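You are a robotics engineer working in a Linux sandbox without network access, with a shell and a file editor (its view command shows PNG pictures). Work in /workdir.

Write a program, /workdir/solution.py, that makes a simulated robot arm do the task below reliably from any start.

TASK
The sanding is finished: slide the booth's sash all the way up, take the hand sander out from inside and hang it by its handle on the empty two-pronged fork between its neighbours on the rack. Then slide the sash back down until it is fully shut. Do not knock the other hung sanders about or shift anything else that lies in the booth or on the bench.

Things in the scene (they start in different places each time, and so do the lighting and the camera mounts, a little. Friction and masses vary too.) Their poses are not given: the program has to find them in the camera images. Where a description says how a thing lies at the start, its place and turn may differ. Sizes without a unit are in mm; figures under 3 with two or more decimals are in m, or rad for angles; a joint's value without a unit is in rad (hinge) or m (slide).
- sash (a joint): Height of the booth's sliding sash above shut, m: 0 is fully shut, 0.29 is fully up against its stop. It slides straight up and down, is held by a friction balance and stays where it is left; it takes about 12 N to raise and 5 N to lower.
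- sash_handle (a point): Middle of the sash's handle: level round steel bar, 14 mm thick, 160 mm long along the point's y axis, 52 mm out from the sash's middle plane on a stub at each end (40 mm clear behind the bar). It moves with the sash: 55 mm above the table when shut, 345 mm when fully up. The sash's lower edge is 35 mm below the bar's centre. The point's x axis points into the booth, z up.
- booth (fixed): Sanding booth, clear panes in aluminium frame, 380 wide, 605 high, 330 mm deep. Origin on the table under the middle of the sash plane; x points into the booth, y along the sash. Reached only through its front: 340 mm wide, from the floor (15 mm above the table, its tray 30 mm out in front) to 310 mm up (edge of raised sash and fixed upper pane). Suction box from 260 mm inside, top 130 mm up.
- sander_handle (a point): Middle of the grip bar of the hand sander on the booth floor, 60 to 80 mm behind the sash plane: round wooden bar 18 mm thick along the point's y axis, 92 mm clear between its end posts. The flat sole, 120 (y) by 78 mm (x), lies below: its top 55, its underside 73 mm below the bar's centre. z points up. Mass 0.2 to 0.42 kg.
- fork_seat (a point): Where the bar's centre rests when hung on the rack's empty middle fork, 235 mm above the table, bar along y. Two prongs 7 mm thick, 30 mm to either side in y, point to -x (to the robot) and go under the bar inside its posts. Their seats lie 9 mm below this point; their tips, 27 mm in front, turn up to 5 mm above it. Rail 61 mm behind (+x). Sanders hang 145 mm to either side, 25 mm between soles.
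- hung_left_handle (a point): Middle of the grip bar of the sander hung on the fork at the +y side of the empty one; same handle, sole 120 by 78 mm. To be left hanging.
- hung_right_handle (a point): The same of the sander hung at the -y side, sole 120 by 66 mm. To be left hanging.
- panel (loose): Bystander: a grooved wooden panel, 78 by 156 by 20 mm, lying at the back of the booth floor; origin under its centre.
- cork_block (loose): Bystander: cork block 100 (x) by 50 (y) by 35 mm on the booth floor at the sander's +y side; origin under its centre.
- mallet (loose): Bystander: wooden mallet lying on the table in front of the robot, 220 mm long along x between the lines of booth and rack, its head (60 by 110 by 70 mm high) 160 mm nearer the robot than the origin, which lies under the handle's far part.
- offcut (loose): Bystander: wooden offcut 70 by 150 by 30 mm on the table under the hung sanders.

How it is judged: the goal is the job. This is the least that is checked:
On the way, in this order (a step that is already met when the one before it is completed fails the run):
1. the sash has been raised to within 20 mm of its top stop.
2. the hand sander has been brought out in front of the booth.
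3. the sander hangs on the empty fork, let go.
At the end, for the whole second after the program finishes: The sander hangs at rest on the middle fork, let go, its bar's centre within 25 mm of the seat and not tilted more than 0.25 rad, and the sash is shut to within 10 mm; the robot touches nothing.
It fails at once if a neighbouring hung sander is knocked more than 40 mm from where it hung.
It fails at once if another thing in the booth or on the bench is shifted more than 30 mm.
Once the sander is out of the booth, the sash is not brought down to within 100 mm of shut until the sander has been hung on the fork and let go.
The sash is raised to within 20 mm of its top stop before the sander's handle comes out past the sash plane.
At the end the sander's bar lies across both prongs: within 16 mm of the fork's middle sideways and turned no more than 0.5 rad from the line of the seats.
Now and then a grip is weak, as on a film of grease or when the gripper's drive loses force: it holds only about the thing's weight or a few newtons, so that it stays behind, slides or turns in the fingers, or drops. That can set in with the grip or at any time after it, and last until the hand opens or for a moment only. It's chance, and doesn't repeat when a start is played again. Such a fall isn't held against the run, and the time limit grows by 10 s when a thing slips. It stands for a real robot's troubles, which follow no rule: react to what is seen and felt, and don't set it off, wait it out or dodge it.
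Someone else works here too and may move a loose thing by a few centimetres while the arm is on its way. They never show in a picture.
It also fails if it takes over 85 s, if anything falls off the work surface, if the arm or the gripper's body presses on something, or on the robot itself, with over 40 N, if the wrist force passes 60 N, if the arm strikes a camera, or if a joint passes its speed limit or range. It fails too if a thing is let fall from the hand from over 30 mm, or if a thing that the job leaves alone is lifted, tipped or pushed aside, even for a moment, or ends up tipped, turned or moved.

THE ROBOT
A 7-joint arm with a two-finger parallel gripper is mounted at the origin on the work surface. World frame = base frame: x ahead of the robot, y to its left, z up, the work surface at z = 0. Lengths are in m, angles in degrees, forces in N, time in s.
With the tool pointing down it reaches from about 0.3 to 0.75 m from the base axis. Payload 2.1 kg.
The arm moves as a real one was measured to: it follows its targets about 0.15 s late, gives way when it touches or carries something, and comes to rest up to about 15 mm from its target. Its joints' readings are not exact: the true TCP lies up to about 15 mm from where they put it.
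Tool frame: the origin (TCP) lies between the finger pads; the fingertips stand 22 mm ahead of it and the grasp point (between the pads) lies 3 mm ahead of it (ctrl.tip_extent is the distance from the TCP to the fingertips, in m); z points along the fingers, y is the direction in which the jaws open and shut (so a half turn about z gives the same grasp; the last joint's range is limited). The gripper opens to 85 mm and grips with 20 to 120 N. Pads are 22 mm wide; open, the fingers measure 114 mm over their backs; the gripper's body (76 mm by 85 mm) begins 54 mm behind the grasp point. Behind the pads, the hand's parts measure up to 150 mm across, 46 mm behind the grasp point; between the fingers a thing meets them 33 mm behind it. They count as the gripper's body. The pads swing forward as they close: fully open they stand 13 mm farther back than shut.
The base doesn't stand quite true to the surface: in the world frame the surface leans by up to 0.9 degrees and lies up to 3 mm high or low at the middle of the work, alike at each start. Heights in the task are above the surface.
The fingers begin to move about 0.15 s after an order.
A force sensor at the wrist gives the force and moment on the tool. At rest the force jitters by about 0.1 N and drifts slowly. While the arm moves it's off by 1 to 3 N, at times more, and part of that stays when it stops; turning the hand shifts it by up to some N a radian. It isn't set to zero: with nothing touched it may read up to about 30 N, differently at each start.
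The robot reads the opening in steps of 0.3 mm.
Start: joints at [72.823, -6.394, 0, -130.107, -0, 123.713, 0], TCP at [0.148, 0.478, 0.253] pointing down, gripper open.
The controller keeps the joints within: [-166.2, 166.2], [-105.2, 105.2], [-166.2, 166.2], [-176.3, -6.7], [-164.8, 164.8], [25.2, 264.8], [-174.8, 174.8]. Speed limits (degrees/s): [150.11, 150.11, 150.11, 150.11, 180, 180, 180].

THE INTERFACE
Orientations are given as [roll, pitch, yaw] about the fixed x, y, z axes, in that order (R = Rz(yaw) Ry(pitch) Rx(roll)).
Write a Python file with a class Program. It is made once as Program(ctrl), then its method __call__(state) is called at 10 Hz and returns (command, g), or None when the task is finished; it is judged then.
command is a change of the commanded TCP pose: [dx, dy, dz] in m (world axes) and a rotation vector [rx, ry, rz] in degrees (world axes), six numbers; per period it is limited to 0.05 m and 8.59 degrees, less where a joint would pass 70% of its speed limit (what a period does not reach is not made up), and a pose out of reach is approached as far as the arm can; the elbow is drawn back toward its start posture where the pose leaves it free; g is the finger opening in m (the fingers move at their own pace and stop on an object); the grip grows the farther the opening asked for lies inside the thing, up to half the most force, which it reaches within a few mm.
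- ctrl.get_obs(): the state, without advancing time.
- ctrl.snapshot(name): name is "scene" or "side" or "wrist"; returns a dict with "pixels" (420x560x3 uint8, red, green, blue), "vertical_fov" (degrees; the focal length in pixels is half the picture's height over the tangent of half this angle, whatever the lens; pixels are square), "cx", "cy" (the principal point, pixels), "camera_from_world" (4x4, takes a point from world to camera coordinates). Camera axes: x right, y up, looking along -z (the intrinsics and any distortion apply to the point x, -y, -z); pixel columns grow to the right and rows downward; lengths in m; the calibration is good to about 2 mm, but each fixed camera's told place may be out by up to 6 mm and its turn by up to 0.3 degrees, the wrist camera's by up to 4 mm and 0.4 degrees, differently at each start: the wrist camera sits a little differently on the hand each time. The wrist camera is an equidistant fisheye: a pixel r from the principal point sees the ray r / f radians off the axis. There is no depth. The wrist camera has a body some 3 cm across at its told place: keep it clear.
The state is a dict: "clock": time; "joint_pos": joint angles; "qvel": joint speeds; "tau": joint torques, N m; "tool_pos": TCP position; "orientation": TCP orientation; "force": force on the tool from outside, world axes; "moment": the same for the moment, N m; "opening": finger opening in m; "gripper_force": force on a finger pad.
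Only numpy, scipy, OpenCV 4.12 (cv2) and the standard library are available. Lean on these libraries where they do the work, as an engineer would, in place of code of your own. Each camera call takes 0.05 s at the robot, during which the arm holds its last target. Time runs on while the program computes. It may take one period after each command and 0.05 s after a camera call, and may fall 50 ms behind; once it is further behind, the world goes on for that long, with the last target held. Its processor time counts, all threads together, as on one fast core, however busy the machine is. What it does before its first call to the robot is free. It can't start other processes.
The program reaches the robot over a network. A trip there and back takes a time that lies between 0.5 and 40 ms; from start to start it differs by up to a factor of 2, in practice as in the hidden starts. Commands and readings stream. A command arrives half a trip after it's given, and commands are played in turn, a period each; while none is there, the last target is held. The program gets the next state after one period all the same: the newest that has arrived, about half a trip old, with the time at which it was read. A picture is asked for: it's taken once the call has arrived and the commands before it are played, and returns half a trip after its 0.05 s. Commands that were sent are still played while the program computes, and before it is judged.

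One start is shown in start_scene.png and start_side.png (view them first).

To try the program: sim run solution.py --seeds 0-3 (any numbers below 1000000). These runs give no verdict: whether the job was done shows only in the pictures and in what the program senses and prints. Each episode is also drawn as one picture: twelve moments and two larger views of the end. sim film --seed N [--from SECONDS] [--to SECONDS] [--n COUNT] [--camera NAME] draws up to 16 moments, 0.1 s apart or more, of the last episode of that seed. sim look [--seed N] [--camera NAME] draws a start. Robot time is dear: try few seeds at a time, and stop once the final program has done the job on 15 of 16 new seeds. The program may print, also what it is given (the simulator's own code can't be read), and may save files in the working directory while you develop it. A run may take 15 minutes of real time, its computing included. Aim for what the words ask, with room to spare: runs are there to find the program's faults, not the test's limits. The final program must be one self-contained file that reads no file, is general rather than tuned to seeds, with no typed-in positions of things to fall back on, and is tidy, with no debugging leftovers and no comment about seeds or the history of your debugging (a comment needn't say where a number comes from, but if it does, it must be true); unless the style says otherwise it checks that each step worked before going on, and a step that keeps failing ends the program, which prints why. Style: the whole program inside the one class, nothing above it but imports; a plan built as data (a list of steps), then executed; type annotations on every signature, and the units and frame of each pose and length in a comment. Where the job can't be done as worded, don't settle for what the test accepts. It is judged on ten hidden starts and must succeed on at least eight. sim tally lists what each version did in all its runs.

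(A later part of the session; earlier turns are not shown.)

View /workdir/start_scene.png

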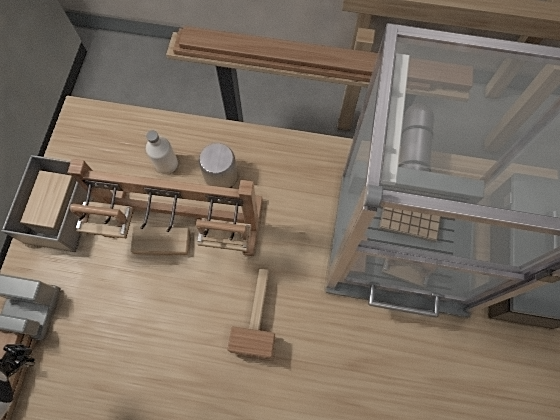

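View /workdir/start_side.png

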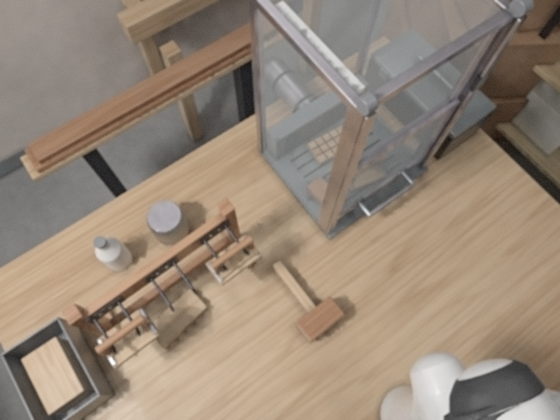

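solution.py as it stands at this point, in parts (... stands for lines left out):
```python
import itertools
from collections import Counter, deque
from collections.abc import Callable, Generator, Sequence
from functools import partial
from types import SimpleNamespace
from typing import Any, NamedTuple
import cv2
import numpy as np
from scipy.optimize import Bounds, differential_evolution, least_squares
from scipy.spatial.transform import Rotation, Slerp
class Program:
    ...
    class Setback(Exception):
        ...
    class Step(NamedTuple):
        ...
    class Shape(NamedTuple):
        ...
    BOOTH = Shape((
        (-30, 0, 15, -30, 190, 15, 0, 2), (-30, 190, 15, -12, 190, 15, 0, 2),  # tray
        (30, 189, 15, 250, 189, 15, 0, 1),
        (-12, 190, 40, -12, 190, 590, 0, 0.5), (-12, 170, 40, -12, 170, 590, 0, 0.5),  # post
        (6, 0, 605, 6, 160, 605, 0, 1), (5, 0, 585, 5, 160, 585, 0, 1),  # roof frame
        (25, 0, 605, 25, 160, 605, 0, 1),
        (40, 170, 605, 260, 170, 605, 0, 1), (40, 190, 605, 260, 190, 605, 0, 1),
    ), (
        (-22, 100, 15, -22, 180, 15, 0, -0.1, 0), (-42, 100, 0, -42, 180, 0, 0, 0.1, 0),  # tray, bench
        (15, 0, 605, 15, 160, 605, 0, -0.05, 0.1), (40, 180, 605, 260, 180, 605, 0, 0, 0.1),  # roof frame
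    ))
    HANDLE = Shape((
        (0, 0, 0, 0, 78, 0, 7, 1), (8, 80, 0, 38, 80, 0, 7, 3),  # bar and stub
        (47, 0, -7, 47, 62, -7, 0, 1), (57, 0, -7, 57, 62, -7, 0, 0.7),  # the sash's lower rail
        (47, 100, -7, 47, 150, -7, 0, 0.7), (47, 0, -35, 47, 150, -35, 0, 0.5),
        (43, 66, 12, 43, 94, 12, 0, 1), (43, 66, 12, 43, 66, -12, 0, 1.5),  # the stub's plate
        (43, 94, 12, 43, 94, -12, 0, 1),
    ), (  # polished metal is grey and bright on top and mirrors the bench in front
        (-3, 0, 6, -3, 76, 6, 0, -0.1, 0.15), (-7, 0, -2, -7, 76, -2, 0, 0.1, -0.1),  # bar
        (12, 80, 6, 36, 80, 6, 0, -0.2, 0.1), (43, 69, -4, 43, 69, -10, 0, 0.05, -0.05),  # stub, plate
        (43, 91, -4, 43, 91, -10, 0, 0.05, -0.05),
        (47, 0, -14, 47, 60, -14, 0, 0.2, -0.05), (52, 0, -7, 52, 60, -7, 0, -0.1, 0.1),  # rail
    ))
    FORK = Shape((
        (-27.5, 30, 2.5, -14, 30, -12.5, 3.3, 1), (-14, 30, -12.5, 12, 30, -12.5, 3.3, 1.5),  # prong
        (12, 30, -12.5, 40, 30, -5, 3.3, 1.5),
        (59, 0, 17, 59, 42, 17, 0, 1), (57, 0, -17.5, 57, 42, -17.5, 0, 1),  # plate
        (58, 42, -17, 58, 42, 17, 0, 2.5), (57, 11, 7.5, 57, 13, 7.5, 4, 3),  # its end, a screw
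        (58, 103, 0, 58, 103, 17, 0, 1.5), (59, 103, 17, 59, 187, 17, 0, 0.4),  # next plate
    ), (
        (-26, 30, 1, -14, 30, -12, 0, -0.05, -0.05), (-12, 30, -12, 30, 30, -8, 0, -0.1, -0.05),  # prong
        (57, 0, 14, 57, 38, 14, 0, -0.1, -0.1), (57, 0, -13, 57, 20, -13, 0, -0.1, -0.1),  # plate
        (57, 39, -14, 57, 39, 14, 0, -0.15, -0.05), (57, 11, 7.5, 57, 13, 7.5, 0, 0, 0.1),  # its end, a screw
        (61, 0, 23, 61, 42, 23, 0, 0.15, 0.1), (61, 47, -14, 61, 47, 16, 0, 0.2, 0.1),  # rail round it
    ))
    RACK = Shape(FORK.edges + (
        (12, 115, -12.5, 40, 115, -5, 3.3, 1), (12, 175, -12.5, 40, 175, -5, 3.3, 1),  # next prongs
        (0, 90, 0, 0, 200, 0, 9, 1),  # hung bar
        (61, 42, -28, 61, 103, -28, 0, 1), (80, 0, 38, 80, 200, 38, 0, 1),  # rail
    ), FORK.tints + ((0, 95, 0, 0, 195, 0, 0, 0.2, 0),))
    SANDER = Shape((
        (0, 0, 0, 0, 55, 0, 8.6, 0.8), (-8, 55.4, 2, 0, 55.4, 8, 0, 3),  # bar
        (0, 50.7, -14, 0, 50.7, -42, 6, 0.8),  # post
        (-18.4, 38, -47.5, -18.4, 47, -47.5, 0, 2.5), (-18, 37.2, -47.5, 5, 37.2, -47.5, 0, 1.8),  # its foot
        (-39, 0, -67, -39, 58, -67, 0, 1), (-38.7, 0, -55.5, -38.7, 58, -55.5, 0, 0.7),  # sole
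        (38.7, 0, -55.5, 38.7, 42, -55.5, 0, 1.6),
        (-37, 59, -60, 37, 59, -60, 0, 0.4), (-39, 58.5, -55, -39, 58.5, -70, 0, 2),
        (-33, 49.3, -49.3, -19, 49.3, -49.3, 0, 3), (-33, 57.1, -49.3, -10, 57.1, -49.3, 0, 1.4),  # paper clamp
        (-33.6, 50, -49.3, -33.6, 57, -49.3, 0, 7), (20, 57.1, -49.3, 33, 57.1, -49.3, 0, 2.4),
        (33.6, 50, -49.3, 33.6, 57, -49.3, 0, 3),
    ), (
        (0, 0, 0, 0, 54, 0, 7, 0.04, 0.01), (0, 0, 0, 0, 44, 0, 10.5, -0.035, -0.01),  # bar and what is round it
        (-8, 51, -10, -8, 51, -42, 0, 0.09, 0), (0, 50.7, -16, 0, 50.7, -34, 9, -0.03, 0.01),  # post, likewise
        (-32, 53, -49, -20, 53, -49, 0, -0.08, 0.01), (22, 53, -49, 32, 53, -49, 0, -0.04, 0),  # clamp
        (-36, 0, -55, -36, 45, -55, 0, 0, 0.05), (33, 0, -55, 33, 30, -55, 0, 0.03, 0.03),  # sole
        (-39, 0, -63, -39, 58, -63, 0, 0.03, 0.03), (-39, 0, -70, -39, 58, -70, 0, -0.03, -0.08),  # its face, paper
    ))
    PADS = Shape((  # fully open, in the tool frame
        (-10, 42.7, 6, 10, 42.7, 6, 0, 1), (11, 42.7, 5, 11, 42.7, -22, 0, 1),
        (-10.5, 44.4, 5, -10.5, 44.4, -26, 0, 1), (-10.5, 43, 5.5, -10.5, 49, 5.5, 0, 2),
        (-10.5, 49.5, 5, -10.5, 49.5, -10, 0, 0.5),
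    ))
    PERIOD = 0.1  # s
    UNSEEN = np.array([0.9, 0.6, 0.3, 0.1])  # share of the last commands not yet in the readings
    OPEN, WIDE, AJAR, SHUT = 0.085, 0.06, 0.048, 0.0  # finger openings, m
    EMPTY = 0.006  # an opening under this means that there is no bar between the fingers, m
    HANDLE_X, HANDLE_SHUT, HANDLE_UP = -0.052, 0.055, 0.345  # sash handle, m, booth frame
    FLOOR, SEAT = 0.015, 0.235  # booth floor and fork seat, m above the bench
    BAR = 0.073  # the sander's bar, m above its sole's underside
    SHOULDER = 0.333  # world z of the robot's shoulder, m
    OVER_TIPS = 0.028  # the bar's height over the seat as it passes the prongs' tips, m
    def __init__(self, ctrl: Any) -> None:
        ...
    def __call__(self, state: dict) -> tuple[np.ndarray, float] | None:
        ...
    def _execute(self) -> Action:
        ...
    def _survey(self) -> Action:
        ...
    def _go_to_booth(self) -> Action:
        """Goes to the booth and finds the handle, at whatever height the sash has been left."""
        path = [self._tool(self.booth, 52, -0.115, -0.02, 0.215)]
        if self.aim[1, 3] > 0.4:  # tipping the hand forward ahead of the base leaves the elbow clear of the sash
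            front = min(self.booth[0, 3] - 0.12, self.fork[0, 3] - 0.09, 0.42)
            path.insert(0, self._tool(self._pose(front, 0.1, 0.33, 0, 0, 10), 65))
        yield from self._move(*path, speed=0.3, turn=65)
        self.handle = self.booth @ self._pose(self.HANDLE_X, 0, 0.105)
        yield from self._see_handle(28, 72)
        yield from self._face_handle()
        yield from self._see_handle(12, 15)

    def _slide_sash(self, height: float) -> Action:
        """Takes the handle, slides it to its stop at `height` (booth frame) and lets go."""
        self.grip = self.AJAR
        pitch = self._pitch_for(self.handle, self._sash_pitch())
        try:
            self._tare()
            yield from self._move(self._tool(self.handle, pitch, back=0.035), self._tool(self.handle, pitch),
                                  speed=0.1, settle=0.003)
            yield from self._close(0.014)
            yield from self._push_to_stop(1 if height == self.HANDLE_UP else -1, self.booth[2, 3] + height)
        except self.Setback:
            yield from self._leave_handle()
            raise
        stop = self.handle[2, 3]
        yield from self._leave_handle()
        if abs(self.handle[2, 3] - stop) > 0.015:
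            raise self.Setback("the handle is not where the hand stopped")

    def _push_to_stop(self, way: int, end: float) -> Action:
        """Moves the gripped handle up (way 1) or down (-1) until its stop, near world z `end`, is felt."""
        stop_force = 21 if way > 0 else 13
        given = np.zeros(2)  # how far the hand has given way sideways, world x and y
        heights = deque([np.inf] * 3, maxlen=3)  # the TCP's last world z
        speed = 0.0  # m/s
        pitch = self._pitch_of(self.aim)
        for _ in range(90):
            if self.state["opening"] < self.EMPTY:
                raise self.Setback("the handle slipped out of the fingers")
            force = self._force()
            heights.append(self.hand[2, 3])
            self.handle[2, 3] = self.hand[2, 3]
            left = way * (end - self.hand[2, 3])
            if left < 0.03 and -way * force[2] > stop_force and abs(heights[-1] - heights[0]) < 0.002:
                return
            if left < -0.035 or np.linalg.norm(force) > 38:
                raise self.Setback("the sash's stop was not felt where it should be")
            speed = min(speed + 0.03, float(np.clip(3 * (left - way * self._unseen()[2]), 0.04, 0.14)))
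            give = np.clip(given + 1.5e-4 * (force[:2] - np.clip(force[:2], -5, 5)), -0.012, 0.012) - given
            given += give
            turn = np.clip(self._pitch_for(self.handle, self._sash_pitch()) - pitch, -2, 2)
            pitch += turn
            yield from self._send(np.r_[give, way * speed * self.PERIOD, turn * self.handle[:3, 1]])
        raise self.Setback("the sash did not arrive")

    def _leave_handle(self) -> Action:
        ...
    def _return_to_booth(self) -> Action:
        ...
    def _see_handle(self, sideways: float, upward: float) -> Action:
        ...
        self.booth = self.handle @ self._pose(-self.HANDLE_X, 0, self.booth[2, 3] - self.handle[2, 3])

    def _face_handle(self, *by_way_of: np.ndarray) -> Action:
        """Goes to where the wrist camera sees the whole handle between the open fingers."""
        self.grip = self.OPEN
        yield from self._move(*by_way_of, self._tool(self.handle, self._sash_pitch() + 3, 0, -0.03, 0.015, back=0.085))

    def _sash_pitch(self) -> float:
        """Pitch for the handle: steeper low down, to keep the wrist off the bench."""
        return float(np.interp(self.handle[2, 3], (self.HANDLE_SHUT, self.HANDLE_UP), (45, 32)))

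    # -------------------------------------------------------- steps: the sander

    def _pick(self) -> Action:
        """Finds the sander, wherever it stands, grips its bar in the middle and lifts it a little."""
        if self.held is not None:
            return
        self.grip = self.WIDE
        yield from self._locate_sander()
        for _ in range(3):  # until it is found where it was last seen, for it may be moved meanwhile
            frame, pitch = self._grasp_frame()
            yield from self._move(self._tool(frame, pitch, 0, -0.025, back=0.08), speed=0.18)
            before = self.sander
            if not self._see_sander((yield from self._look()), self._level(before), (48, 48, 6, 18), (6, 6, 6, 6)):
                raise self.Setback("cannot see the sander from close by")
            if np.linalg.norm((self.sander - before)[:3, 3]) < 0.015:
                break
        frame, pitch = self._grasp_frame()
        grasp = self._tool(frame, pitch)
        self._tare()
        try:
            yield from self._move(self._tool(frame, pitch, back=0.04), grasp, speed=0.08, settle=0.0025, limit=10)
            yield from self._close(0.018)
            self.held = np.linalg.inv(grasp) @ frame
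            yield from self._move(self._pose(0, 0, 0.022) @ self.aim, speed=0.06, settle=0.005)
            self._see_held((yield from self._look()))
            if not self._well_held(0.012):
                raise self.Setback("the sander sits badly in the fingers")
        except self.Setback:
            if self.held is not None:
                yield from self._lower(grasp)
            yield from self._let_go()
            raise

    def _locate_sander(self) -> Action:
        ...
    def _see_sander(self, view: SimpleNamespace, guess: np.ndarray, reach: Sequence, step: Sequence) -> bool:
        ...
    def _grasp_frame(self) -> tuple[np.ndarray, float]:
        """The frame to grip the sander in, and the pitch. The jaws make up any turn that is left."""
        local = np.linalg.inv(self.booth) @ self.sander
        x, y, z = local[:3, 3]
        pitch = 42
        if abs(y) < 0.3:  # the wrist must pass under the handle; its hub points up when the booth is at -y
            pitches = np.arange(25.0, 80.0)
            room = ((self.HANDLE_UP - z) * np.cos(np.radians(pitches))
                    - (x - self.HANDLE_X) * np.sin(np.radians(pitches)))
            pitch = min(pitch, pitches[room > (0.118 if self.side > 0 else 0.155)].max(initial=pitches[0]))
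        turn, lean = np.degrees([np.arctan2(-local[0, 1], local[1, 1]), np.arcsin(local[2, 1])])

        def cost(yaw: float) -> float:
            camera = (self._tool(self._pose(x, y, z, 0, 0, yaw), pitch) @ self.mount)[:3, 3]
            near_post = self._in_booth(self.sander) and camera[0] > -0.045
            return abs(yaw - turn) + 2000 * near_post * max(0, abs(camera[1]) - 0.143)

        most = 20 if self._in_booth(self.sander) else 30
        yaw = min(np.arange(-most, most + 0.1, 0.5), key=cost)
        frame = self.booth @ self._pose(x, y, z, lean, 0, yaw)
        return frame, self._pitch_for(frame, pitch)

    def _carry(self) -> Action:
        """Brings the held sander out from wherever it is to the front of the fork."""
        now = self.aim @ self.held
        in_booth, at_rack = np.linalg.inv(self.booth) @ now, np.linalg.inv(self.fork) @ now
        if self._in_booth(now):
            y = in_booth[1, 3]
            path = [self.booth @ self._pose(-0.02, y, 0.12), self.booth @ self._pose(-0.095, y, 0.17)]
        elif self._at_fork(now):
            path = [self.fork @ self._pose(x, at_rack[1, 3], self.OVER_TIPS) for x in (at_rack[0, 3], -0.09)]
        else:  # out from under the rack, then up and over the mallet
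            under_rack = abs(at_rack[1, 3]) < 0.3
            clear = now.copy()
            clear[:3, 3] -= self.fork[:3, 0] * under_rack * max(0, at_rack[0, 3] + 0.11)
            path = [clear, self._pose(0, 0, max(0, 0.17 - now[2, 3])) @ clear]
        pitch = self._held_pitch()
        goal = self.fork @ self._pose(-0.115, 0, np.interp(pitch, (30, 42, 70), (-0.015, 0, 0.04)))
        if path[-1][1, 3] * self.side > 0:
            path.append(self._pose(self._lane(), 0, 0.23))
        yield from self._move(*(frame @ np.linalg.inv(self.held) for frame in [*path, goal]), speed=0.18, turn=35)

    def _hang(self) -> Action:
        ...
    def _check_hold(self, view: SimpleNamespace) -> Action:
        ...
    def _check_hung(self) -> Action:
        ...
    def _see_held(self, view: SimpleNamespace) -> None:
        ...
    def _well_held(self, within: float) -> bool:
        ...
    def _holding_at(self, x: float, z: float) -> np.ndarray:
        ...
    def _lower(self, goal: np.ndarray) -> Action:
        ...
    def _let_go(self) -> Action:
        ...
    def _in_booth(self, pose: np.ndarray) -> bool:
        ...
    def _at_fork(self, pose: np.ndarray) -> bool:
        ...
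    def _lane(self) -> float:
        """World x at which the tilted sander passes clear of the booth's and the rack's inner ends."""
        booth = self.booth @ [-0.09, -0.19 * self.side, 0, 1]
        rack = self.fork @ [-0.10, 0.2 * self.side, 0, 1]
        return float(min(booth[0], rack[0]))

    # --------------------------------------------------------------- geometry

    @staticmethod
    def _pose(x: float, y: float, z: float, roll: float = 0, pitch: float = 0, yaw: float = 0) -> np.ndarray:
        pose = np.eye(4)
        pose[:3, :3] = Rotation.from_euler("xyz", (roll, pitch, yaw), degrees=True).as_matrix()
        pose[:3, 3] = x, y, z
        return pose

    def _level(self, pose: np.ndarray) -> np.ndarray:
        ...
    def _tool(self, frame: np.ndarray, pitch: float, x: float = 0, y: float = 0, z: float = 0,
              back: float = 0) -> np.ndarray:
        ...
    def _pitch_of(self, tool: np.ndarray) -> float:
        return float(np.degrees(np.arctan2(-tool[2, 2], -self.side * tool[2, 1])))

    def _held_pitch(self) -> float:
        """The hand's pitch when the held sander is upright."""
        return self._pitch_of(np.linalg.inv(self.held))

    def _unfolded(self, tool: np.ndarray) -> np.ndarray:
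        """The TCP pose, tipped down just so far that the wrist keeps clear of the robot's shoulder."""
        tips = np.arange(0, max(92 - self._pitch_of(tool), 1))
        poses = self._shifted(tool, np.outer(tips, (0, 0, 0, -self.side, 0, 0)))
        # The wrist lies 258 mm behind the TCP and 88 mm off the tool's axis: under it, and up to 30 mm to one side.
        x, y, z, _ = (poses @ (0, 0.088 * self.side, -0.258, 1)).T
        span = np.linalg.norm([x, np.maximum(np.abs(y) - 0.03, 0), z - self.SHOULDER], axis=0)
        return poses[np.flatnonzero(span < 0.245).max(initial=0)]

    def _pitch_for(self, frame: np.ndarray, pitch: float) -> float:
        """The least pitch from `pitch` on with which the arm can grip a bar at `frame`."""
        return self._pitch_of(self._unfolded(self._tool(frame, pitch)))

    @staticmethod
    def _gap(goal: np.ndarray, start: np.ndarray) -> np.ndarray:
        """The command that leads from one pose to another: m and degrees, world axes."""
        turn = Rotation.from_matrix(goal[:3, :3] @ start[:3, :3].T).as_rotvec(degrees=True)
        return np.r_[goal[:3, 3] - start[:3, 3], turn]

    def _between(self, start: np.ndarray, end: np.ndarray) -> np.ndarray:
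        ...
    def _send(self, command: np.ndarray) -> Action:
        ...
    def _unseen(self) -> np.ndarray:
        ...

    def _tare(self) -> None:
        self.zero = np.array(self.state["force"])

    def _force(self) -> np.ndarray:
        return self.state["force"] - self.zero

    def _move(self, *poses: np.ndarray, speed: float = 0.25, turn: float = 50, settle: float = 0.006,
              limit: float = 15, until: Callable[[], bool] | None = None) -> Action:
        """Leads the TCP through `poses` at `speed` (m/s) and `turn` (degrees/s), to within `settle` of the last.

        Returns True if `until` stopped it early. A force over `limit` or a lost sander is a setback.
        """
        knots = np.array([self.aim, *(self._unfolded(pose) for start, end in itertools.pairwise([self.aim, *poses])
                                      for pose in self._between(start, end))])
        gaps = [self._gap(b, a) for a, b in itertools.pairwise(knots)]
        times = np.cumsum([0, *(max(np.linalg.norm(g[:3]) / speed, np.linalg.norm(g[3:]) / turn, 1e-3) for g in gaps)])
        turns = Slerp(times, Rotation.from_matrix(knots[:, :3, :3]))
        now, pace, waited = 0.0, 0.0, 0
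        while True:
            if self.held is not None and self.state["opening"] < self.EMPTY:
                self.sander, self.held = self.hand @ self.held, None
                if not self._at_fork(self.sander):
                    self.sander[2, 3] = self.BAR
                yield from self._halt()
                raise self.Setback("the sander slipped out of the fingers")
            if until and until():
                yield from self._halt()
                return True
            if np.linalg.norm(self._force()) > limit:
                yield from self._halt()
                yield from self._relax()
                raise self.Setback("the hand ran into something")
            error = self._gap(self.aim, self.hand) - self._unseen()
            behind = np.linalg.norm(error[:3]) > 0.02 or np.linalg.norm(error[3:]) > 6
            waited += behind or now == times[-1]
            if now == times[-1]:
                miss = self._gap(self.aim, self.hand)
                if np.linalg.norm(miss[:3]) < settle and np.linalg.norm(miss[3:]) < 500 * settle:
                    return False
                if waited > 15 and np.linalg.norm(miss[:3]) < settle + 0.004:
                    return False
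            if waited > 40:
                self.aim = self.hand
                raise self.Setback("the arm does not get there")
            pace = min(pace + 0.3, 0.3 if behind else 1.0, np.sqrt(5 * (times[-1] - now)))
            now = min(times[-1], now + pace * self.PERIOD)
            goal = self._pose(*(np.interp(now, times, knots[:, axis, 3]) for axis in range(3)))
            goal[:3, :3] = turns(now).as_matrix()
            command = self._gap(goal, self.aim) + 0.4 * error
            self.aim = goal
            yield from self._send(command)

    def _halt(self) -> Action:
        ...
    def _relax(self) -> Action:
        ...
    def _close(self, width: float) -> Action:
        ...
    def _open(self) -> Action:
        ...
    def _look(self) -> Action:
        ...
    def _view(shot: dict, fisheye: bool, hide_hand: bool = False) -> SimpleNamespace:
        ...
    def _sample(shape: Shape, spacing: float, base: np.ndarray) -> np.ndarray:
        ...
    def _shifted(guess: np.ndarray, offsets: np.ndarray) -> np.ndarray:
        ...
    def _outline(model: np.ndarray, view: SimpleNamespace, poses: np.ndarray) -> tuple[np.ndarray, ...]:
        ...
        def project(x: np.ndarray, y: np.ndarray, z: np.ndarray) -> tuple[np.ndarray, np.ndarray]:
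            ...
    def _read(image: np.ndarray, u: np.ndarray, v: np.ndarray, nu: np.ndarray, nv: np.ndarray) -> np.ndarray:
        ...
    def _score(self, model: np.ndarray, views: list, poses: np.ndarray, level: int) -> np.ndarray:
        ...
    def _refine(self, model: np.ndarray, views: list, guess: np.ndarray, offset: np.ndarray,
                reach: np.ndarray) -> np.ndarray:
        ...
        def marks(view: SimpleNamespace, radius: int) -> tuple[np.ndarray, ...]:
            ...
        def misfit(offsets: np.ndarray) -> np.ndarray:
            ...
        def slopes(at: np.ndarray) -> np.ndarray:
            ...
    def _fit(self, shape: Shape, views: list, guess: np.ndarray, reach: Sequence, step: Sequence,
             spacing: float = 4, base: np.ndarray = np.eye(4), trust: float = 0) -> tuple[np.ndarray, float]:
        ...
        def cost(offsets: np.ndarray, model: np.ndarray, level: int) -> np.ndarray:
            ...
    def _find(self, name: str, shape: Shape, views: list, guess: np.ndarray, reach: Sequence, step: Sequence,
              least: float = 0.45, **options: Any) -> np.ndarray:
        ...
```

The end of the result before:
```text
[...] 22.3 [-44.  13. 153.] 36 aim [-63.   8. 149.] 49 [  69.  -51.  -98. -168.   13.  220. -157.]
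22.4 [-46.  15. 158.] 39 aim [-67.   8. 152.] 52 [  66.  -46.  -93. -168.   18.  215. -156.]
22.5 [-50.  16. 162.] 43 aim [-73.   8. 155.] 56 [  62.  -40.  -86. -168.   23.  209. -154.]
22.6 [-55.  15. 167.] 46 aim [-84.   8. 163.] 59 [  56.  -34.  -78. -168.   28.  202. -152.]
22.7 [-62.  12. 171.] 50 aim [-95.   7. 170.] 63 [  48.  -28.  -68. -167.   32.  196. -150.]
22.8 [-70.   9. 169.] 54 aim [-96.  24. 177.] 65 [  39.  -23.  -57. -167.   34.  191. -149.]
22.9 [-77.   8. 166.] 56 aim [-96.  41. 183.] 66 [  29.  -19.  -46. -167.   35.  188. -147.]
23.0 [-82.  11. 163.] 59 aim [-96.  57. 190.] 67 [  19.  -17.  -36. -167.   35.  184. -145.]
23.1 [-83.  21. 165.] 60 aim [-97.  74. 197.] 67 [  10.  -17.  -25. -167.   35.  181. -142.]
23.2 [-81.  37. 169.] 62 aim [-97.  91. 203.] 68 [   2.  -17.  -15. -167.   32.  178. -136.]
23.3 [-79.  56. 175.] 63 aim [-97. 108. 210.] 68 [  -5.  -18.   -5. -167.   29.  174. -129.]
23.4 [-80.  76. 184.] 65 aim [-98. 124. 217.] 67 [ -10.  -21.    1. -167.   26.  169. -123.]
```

```bash
cd /workdir && export OMP_NUM_THREADS=1; python3 - <<'E'
s=open('solution.py').read()
def rep(a,b,n=1):
    global s
    assert s.count(a)==n,(a,s.count(a))
    s=s.replace(a,b)
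def cut(a,b,new):
    global s
    i=s.index(a);j=s.index(b,i);s=s[:i]+new+s[j:]
cut("    def _unfolded","    @staticmethod\n    def _gap",'''    def _unfolded(self, tool: np.ndarray, back: float = 0) -> np.ndarray:
        """The TCP pose, tipped down just so far that the wrist keeps clear of the robot's shoulder.

        That also holds with the hand drawn back along its fingers by up to `back`.
        """
        tips = np.arange(0, max(92 - self._pitch_of(tool), 1))
        poses = self._shifted(tool, np.outer(tips, (0, 0, 0, -self.side, 0, 0)))
        # The wrist lies 258 mm behind the TCP and 88 mm off the tool's axis: under it, and up to 30 mm to one side.
        x, y, z, _ = np.array([poses @ (0, 0.088 * self.side, -0.258 - b, 1) for b in np.linspace(0, back, 3)]).T
        span = np.linalg.norm([x, np.maximum(np.abs(y) - 0.03, 0), z - self.SHOULDER], axis=0).min(axis=1)
        return poses[np.flatnonzero(span < 0.245).max(initial=0)]

    def _pitch_for(self, frame: np.ndarray, pitch: float, back: float) -> float:
        """The least pitch from `pitch` on with which the arm can come from `back` away and grip a bar at `frame`."""
        return self._pitch_of(self._unfolded(self._tool(frame, pitch), back))

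''')
rep("self._pitch_for(self.handle, self._sash_pitch())","self._sash_pitch()",2)
cut("    def _sash_pitch(","    # ------",'''    def _sash_pitch(self) -> float:
        """Pitch for the handle: steeper low down, to keep the wrist off the bench."""
        pitch = np.interp(self.handle[2, 3], (self.HANDLE_SHUT, self.HANDLE_UP), (45, 32))
        return self._pitch_for(self.handle, pitch, 0.035)

''')
rep("self._pitch_for(frame, pitch)","self._pitch_for(frame, pitch, 0.08)")
rep("speed=0.18, turn=35)","speed=0.18)")
rep("speed=0.3, turn=65)","speed=0.3, arm=0.26)")
rep("turn: float = 50, settle","arm: float = 0.36, settle")
rep('''"""Leads the TCP through `poses` at `speed` (m/s) and `turn` (degrees/s), to within `settle` of the last.

        Returns True''','''"""Leads the TCP through `poses` at `speed` (m/s), to within `settle` of the last.

        The hand turns no faster than would move a point `arm` away at that speed.
        Returns True''')
rep('''        times = np.cumsum([0, *(max(np.linalg.norm(g[:3]) / speed, np.linalg.norm(g[3:]) / turn, 1e-3) for g in gaps)])
''','''        ways = [max(np.linalg.norm(gap[:3]), arm * np.radians(np.linalg.norm(gap[3:])), 1e-5) for gap in gaps]
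        times = np.cumsum([0, *ways]) / speed
''')
open('solution.py','w').write(s)
E
sed -n 108,520p solution.py; awk 'length>120{print FILENAME": "FNR}' solution.py
```

```text
    OPEN, WIDE, AJAR, SHUT = 0.085, 0.06, 0.048, 0.0  # finger openings, m
    EMPTY = 0.006  # an opening under this means that there is no bar between the fingers, m
    HANDLE_X, HANDLE_SHUT, HANDLE_UP = -0.052, 0.055, 0.345  # sash handle, m, booth frame
    FLOOR, SEAT = 0.015, 0.235  # booth floor and fork seat, m above the bench
    BAR = 0.073  # the sander's bar, m above its sole's underside
    SHOULDER = 0.333  # world z of the robot's shoulder, m
    OVER_TIPS = 0.028  # the bar's height over the seat as it passes the prongs' tips, m

    def __init__(self, ctrl: Any) -> None:
        self.ctrl = ctrl
        self.plan = [
            self.Step("survey", self._survey, "survey", 2),
            self.Step("go to the booth", self._go_to_booth, "go to the booth", 2),
            self.Step("raise the sash", partial(self._slide_sash, self.HANDLE_UP), "raise the sash", 4),
            self.Step("pick up the sander", self._pick, "pick up the sander", 4),
            self.Step("carry it to the rack", self._carry, "pick up the sander", 3),
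            self.Step("hang it", self._hang, "pick up the sander", 4),
            self.Step("return to the booth", self._return_to_booth, "return to the booth", 2),
            self.Step("shut the sash", partial(self._slide_sash, self.HANDLE_SHUT), "shut the sash", 4),
        ]
        self.run = self._execute()
        self.state: dict = {}
        self.hand = np.eye(4)  # TCP pose as read
        self.aim = np.eye(4)  # TCP pose as wanted
        self.sent = deque([np.zeros(6)] * len(self.UNSEEN), maxlen=len(self.UNSEEN))
        self.grip = self.OPEN
        self.zero = np.zeros(3)  # force reading with nothing touched, world axes
        self.told_mount = self.mount = np.eye(4)  # wrist camera in the tool frame: told, measured
        self.side = 1.0  # sign of the booth's y; the wrist camera is kept on that side of the hand
        self.booth = self.handle = self.fork = self.sander = np.eye(4)
        self.held: np.ndarray | None = None  # the sander in the tool frame while it is gripped

    def __call__(self, state: dict) -> tuple[np.ndarray, float] | None:
        self.state = state
        self.hand = self._pose(*state["tool_pos"], *state["orientation"])
        return next(self.run, None)

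    def _execute(self) -> Action:
        """Runs the plan; a step that keeps failing ends the program."""
        names = [step.name for step in self.plan]
        failures: Counter = Counter()
        index = 0
        while index < len(self.plan):
            step = self.plan[index]
            try:
                yield from step.action()
                index += 1
            except self.Setback as why:
                failures[step.name] += 1
                print(f"{self.state['clock']:.1f} s: could not {step.name}: {why}")
                if failures[step.name] >= step.tries:
                    print(f"Giving up: '{step.name}' failed {step.tries} times.")
                    return
                index = names.index(step.resume)
        print("Done: the sander hangs on the fork and the sash is shut.")

    # ---------------------------------------------------------- steps: the sash

    def _survey(self) -> Action:
        """Finds booth and rack with the fixed cameras, and the wrist camera's true mount from the fingers."""
        self.aim = self.hand
        self._tare()
        yield from self._send(np.zeros(6))
        shot = self.ctrl.snapshot("wrist")
        self.told_mount = np.linalg.inv(shot["camera_from_world"] @ self.hand)
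        pads = self._find("fingers", self.PADS, [self._view(shot, fisheye=True)], self.hand,
                          (6, 6, 6, 0.05, 0.05, 0.05), (1.5, 1.5, 2, 9, 9, 9), least=0.35, spacing=2)
        self.mount = np.linalg.inv(pads) @ self.hand @ self.told_mount

        views = [self._view(self.ctrl.snapshot(name), fisheye=False) for name in ("scene", "side")]
        ahead = self._pose(0.55, 0, 0)  # middle of the searched part of the bench
        self.booth = self._level(self._find("booth", self.BOOTH, views, ahead, (160, 420, 3, 0.5, 0.5, 16),
                                            (8, 12, 9, 9, 9, 4), least=0.3, spacing=20))
        self.fork = self._level(self._find("rack", self.RACK, views, ahead @ self._pose(0, 0, self.SEAT),
                                           (160, 420, 3, 0.5, 0.5, 20), (8, 8, 9, 9, 9, 4), least=0.33, spacing=10))
        self.side = float(np.sign(self.booth[1, 3]))
        self.sander = self.booth @ self._pose(0.08, 0, self.FLOOR + self.BAR)

    def _go_to_booth(self) -> Action:
        """Goes to the booth and finds the handle, at whatever height the sash has been left."""
        path = [self._tool(self.booth, 52, -0.115, -0.02, 0.215)]
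        if self.aim[1, 3] > 0.4:  # tipping the hand forward ahead of the base leaves the elbow clear of the sash
            front = min(self.booth[0, 3] - 0.12, self.fork[0, 3] - 0.09, 0.42)
            path.insert(0, self._tool(self._pose(front, 0.1, 0.33, 0, 0, 10), 65))
        yield from self._move(*path, speed=0.3, arm=0.26)
        self.handle = self.booth @ self._pose(self.HANDLE_X, 0, 0.105)
        yield from self._see_handle(28, 72)
        yield from self._face_handle()
        yield from self._see_handle(12, 15)

    def _slide_sash(self, height: float) -> Action:
        """Takes the handle, slides it to its stop at `height` (booth frame) and lets go."""
        self.grip = self.AJAR
        pitch = self._sash_pitch()
        try:
            self._tare()
            yield from self._move(self._tool(self.handle, pitch, back=0.035), self._tool(self.handle, pitch),
                                  speed=0.1, settle=0.003)
            yield from self._close(0.014)
            yield from self._push_to_stop(1 if height == self.HANDLE_UP else -1, self.booth[2, 3] + height)
        except self.Setback:
            yield from self._leave_handle()
            raise
        stop = self.handle[2, 3]
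        yield from self._leave_handle()
        if abs(self.handle[2, 3] - stop) > 0.015:
            raise self.Setback("the handle is not where the hand stopped")

    def _push_to_stop(self, way: int, end: float) -> Action:
        """Moves the gripped handle up (way 1) or down (-1) until its stop, near world z `end`, is felt."""
        stop_force = 21 if way > 0 else 13
        given = np.zeros(2)  # how far the hand has given way sideways, world x and y
        heights = deque([np.inf] * 3, maxlen=3)  # the TCP's last world z
        speed = 0.0  # m/s
        pitch = self._pitch_of(self.aim)
        for _ in range(90):
            if self.state["opening"] < self.EMPTY:
                raise self.Setback("the handle slipped out of the fingers")
            force = self._force()
            heights.append(self.hand[2, 3])
            self.handle[2, 3] = self.hand[2, 3]
            left = way * (end - self.hand[2, 3])
            if left < 0.03 and -way * force[2] > stop_force and abs(heights[-1] - heights[0]) < 0.002:
                return
            if left < -0.035 or np.linalg.norm(force) > 38:
                raise self.Setback("the sash's stop was not felt where it should be")
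            speed = min(speed + 0.03, float(np.clip(3 * (left - way * self._unseen()[2]), 0.04, 0.14)))
            give = np.clip(given + 1.5e-4 * (force[:2] - np.clip(force[:2], -5, 5)), -0.012, 0.012) - given
            given += give
            turn = np.clip(self._sash_pitch() - pitch, -2, 2)
            pitch += turn
            yield from self._send(np.r_[give, way * speed * self.PERIOD, turn * self.handle[:3, 1]])
        raise self.Setback("the sash did not arrive")

    def _leave_handle(self) -> Action:
        """Lets go of the handle, backs off and sees where it is."""
        yield from self._relax()
        yield from self._open()
        yield from self._move(self.aim @ self._pose(0, 0, -0.05), speed=0.15, settle=0.03)
        yield from self._face_handle()
        yield from self._see_handle(14, 45)

    def _return_to_booth(self) -> Action:
        yield from self._face_handle(self._tool(self._pose(self._lane() - 0.04, 0, 0.41), 38))
        yield from self._see_handle(21, 21)

    def _see_handle(self, sideways: float, upward: float) -> Action:
        """Looks for the handle within so many mm of where it is thought to be, and places the booth by it."""
        view = yield from self._look()
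        self.handle = self._level(self._find("sash handle", self.HANDLE, [view], self.handle,
                                             (sideways, sideways, upward, 0.7, 0.7, 2), (3.5, 3.5, 3.5, 9, 9, 9)))
        self.booth = self.handle @ self._pose(-self.HANDLE_X, 0, self.booth[2, 3] - self.handle[2, 3])

    def _face_handle(self, *by_way_of: np.ndarray) -> Action:
        """Goes to where the wrist camera sees the whole handle between the open fingers."""
        self.grip = self.OPEN
        yield from self._move(*by_way_of, self._tool(self.handle, self._sash_pitch() + 3, 0, -0.03, 0.015, back=0.085))

    def _sash_pitch(self) -> float:
        """Pitch for the handle: steeper low down, to keep the wrist off the bench."""
        pitch = np.interp(self.handle[2, 3], (self.HANDLE_SHUT, self.HANDLE_UP), (45, 32))
        return self._pitch_for(self.handle, pitch, 0.035)

    # -------------------------------------------------------- steps: the sander

    def _pick(self) -> Action:
        """Finds the sander, wherever it stands, grips its bar in the middle and lifts it a little."""
        if self.held is not None:
            return
        self.grip = self.WIDE
        yield from self._locate_sander()
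        for _ in range(3):  # until it is found where it was last seen, for it may be moved meanwhile
            frame, pitch = self._grasp_frame()
            yield from self._move(self._tool(frame, pitch, 0, -0.025, back=0.08), speed=0.18)
            before = self.sander
            if not self._see_sander((yield from self._look()), self._level(before), (48, 48, 6, 18), (6, 6, 6, 6)):
                raise self.Setback("cannot see the sander from close by")
            if np.linalg.norm((self.sander - before)[:3, 3]) < 0.015:
                break
        frame, pitch = self._grasp_frame()
        grasp = self._tool(frame, pitch)
        self._tare()
        try:
            yield from self._move(self._tool(frame, pitch, back=0.04), grasp, speed=0.08, settle=0.0025, limit=10)
            yield from self._close(0.018)
            self.held = np.linalg.inv(grasp) @ frame
            yield from self._move(self._pose(0, 0, 0.022) @ self.aim, speed=0.06, settle=0.005)
            self._see_held((yield from self._look()))
            if not self._well_held(0.012):
                raise self.Setback("the sander sits badly in the fingers")
        except self.Setback:
            if self.held is not None:
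                yield from self._lower(grasp)
            yield from self._let_go()
            raise

    def _locate_sander(self) -> Action:
        """Looks for the sander round the place where it was last known, on the fork, in the booth or on the bench."""
        last = self._level(self.sander)
        if self._at_fork(last):
            return
        if self._in_booth(last):
            pitch = 40 if self.side > 0 else 33
            below_handle = [self._tool(self.booth, pitch, -0.125, -0.01, 0.27)] if self.aim[2, 3] > 0.3 else []
            spot = self.booth @ self._pose(0.06, 0, 0)
            looks = [([*below_handle, self._tool(spot, pitch, -0.12, y, 0.17)], spot) for y in (-0.03, 0.02, -0.09)]
        else:
            spots = [self._pose(last[0, 3], last[1, 3] + y, 0) for y in (0, 0.11, -0.11)]
            looks = [([self._tool(spot, 58, 0, -0.035, self.BAR, back=0.19)], spot) for spot in spots]
        for path, spot in looks:
            yield from self._move(*path)
            guess = spot @ self._pose(0, 0, self.FLOOR + self.BAR)
            if self._see_sander((yield from self._look()), guess, (112, 112, 20, 90), (8, 8, 15, 9)):
                return
        raise self.Setback("cannot see the sander standing on its sole")

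    def _see_sander(self, view: SimpleNamespace, guess: np.ndarray, reach: Sequence, step: Sequence) -> bool:
        """Looks for the sander, upright or else propped up on something; `reach` and `step` are in x, y, z, yaw."""
        found, score = self._fit(self.SANDER, [view], guess, np.insert(reach, 3, (2, 2)), np.insert(step, 3, (9, 9)))
        if score < 0.65:
            tilted, better = self._fit(self.SANDER, [view], found, (24, 16, 16, 18, 27, 12), (8, 8, 8, 9, 9, 12))
            if better > score + 0.1:
                found, score = tilted, better
        if score < 0.44:
            return False
        self.sander = found
        return True

    def _grasp_frame(self) -> tuple[np.ndarray, float]:
        """The frame to grip the sander in, and the pitch. The jaws make up any turn that is left."""
        local = np.linalg.inv(self.booth) @ self.sander
        x, y, z = local[:3, 3]
        pitch = 42
        if abs(y) < 0.3:  # the wrist must pass under the handle; its hub points up when the booth is at -y
            pitches = np.arange(25.0, 80.0)
            room = ((self.HANDLE_UP - z) * np.cos(np.radians(pitches))
                    - (x - self.HANDLE_X) * np.sin(np.radians(pitches)))
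            pitch = min(pitch, pitches[room > (0.118 if self.side > 0 else 0.155)].max(initial=pitches[0]))
        turn, lean = np.degrees([np.arctan2(-local[0, 1], local[1, 1]), np.arcsin(local[2, 1])])

        def cost(yaw: float) -> float:
            camera = (self._tool(self._pose(x, y, z, 0, 0, yaw), pitch) @ self.mount)[:3, 3]
            near_post = self._in_booth(self.sander) and camera[0] > -0.045
            return abs(yaw - turn) + 2000 * near_post * max(0, abs(camera[1]) - 0.143)

        most = 20 if self._in_booth(self.sander) else 30
        yaw = min(np.arange(-most, most + 0.1, 0.5), key=cost)
        frame = self.booth @ self._pose(x, y, z, lean, 0, yaw)
        return frame, self._pitch_for(frame, pitch, 0.08)

    def _carry(self) -> Action:
        """Brings the held sander out from wherever it is to the front of the fork."""
        now = self.aim @ self.held
        in_booth, at_rack = np.linalg.inv(self.booth) @ now, np.linalg.inv(self.fork) @ now
        if self._in_booth(now):
            y = in_booth[1, 3]
            path = [self.booth @ self._pose(-0.02, y, 0.12), self.booth @ self._pose(-0.095, y, 0.17)]
        elif self._at_fork(now):
            path = [self.fork @ self._pose(x, at_rack[1, 3], self.OVER_TIPS) for x in (at_rack[0, 3], -0.09)]
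        else:  # out from under the rack, then up and over the mallet
            under_rack = abs(at_rack[1, 3]) < 0.3
            clear = now.copy()
            clear[:3, 3] -= self.fork[:3, 0] * under_rack * max(0, at_rack[0, 3] + 0.11)
            path = [clear, self._pose(0, 0, max(0, 0.17 - now[2, 3])) @ clear]
        pitch = self._held_pitch()
        goal = self.fork @ self._pose(-0.115, 0, np.interp(pitch, (30, 42, 70), (-0.015, 0, 0.04)))
        if path[-1][1, 3] * self.side > 0:
            path.append(self._pose(self._lane(), 0, 0.23))
        yield from self._move(*(frame @ np.linalg.inv(self.held) for frame in [*path, goal]), speed=0.18)

    def _hang(self) -> Action:
        """Passes the bar over the prongs' tips, sets it down on their seats and lets go."""
        view = yield from self._look()
        yield from self._check_hold(view)
        self.fork = self._level(self._find("fork", self.FORK, [view], self.fork,
                                           (28, 28, 24, 1, 1, 3), (4, 4, 4, 9, 9, 9)))
        yield from self._move(self._holding_at(-0.065, self.OVER_TIPS), speed=0.1, settle=0.003)
        yield from self._check_hold((yield from self._look()))
        self._tare()
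        try:
            yield from self._move(self._holding_at(-0.06, self.OVER_TIPS), self._holding_at(0, self.OVER_TIPS),
                                  speed=0.06, settle=0.003, limit=8)
            if not (yield from self._lower(self._holding_at(0, -0.014))):
                raise self.Setback("the prongs were not felt")
            if (np.linalg.inv(self.fork) @ self.hand @ self.held)[2, 3] > 0.012:
                raise self.Setback("it rests on something above the seats")
        except self.Setback:
            if self.held is not None:
                raise
            print("The sander slipped out over the fork.")
        yield from self._let_go()
        yield from self._check_hung()

    def _check_hold(self, view: SimpleNamespace) -> Action:
        """Measures the hold; if it will not do for hanging, sets the sander on the bench to be gripped anew."""
        self._see_held(view)
        if self._well_held(0.015) and 20 < self._held_pitch() < 74:
            return
        pitch = np.clip(self._held_pitch(), 35, 90)
        yield from self._move(*(self._tool(self.fork, pitch, -0.135, 0, z - self.SEAT) for z in (0.22, 0.115)),
                              speed=0.15)
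        yield from self._lower(self._tool(self.fork, pitch, -0.135, 0, 0.05 - self.SEAT))
        yield from self._let_go()
        raise self.Setback("the hold would not do, so the sander was set down")

    def _check_hung(self) -> Action:
        """Sees whether the sander hangs squarely on the seats."""
        yield from self._move(self._tool(self.fork, max(38, self._pitch_of(self.aim)), 0, -0.025, back=0.085),
                              speed=0.15)
        view = yield from self._look()
        self.sander, score = self._fit(self.SANDER, [view], self.fork, (30, 30, 20, 14, 8, 24), (5, 5, 5, 15, 9, 8))
        if score < 0.38:
            self.sander = self.fork @ self._pose(-0.05, 0, self.BAR - self.SEAT)
            raise self.Setback("the sander is not on the fork")
        off = np.abs(self._gap(np.linalg.inv(self.fork) @ self.sander, np.eye(4)))
        if (off > (0.018, 0.014, 0.014, 11, 11, 20)).any():
            raise self.Setback("the sander hangs askew")

    def _see_held(self, view: SimpleNamespace) -> None:
        """Measures how the sander sits in the fingers, from the half of it that the wrist camera sees."""
        turned = np.eye(4)
        turned[:3, :3] = self._tool(turned, self._held_pitch())[:3, :3].T
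        bar = view.tool @ self.held @ turned.T
        found = self._find("sander in the hand", self.SANDER._replace(halves=(self.side,)), [view], bar,
                           (36, 1.5, 24, 48, 24, 0.7), (4, 9, 4, 6, 6, 9), base=turned, trust=0.06)
        self.held = np.linalg.inv(view.tool) @ found

    def _well_held(self, within: float) -> bool:
        """Whether the bar's middle is so near the grasp point, and the bar lies roughly across the fingers."""
        along, _, deep = self.held[:3, 3] - (0, 0, 0.003)
        return max(abs(along), abs(deep)) < within and abs(self.held[2, 1]) < 0.37

    def _holding_at(self, x: float, z: float) -> np.ndarray:
        """TCP pose that puts the held sander upright at x, z in the fork's frame.

        The fingers go between the prongs and the posts outside them, so an off-centre grip is shared out.
        """
        to_tool = np.linalg.inv(self.held)
        return self.fork @ self._pose(x, -to_tool[1, 3] / 2, z) @ to_tool

    def _lower(self, goal: np.ndarray) -> Action:
        """Lowers the TCP toward `goal` until the sander is borne; returns whether it is."""
        self._tare()
        return (yield from self._move(goal, speed=0.03, settle=0.003, until=lambda: self._force()[2] > 3.5))

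    def _let_go(self) -> Action:
        """Opens the hand and draws it back along the fingers."""
        if self.held is not None:
            self.sander, self.held = self.hand @ self.held, None
        yield from self._open()
        yield from self._move(self.aim @ self._pose(0, 0, -0.045), speed=0.1, settle=0.012)

    def _in_booth(self, pose: np.ndarray) -> bool:
        x, y, _ = (np.linalg.inv(self.booth) @ pose)[:3, 3]
        return x > -0.04 and abs(y) < 0.19

    def _at_fork(self, pose: np.ndarray) -> bool:
        x, y, z = (np.linalg.inv(self.fork) @ pose)[:3, 3]
        return x > -0.075 and abs(y) < 0.08 and z > -0.05

    def _lane(self) -> float:
        """World x at which the tilted sander passes clear of the booth's and the rack's inner ends."""
        booth = self.booth @ [-0.09, -0.19 * self.side, 0, 1]
        rack = self.fork @ [-0.10, 0.2 * self.side, 0, 1]
        return float(min(booth[0], rack[0]))

    # --------------------------------------------------------------- geometry

    @staticmethod
    def _pose(x: float, y: float, z: float, roll: float = 0, pitch: float = 0, yaw: float = 0) -> np.ndarray:
        pose = np.eye(4)
        pose[:3, :3] = Rotation.from_euler("xyz", (roll, pitch, yaw), degrees=True).as_matrix()
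        pose[:3, 3] = x, y, z
        return pose

    def _level(self, pose: np.ndarray) -> np.ndarray:
        """The same place and heading, upright."""
        return self._pose(*pose[:3, 3], 0, 0, np.degrees(np.arctan2(-pose[0, 1], pose[1, 1])))

    def _tool(self, frame: np.ndarray, pitch: float, x: float = 0, y: float = 0, z: float = 0,
              back: float = 0) -> np.ndarray:
        """TCP pose with the jaws across a bar along the frame's y axis.

        The grasp point is `back` short of the point x, y, z of `frame`; y counts
        toward the wrist camera's side.
        """
        return (frame @ self._pose(x, y * self.side, z, 0, pitch + 90, 0)
                @ self._pose(0, 0, -0.003 - back, 0, 0, -90 * self.side))

    def _pitch_of(self, tool: np.ndarray) -> float:
        return float(np.degrees(np.arctan2(-tool[2, 2], -self.side * tool[2, 1])))

    def _held_pitch(self) -> float:
        """The hand's pitch when the held sander is upright."""
        return self._pitch_of(np.linalg.inv(self.held))

    def _unfolded(self, tool: np.ndarray, back: float = 0) -> np.ndarray:
        """The TCP pose, tipped down just so far that the wrist keeps clear of the robot's shoulder.

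        That also holds with the hand drawn back along its fingers by up to `back`.
        """
        tips = np.arange(0, max(92 - self._pitch_of(tool), 1))
        poses = self._shifted(tool, np.outer(tips, (0, 0, 0, -self.side, 0, 0)))
        # The wrist lies 258 mm behind the TCP and 88 mm off the tool's axis: under it, and up to 30 mm to one side.
        x, y, z, _ = np.array([poses @ (0, 0.088 * self.side, -0.258 - b, 1) for b in np.linspace(0, back, 3)]).T
        span = np.linalg.norm([x, np.maximum(np.abs(y) - 0.03, 0), z - self.SHOULDER], axis=0).min(axis=1)
        return poses[np.flatnonzero(span < 0.245).max(initial=0)]

    def _pitch_for(self, frame: np.ndarray, pitch: float, back: float) -> float:
        """The least pitch from `pitch` on with which the arm can come from `back` away and grip a bar at `frame`."""
        return self._pitch_of(self._unfolded(self._tool(frame, pitch), back))

    @staticmethod
```

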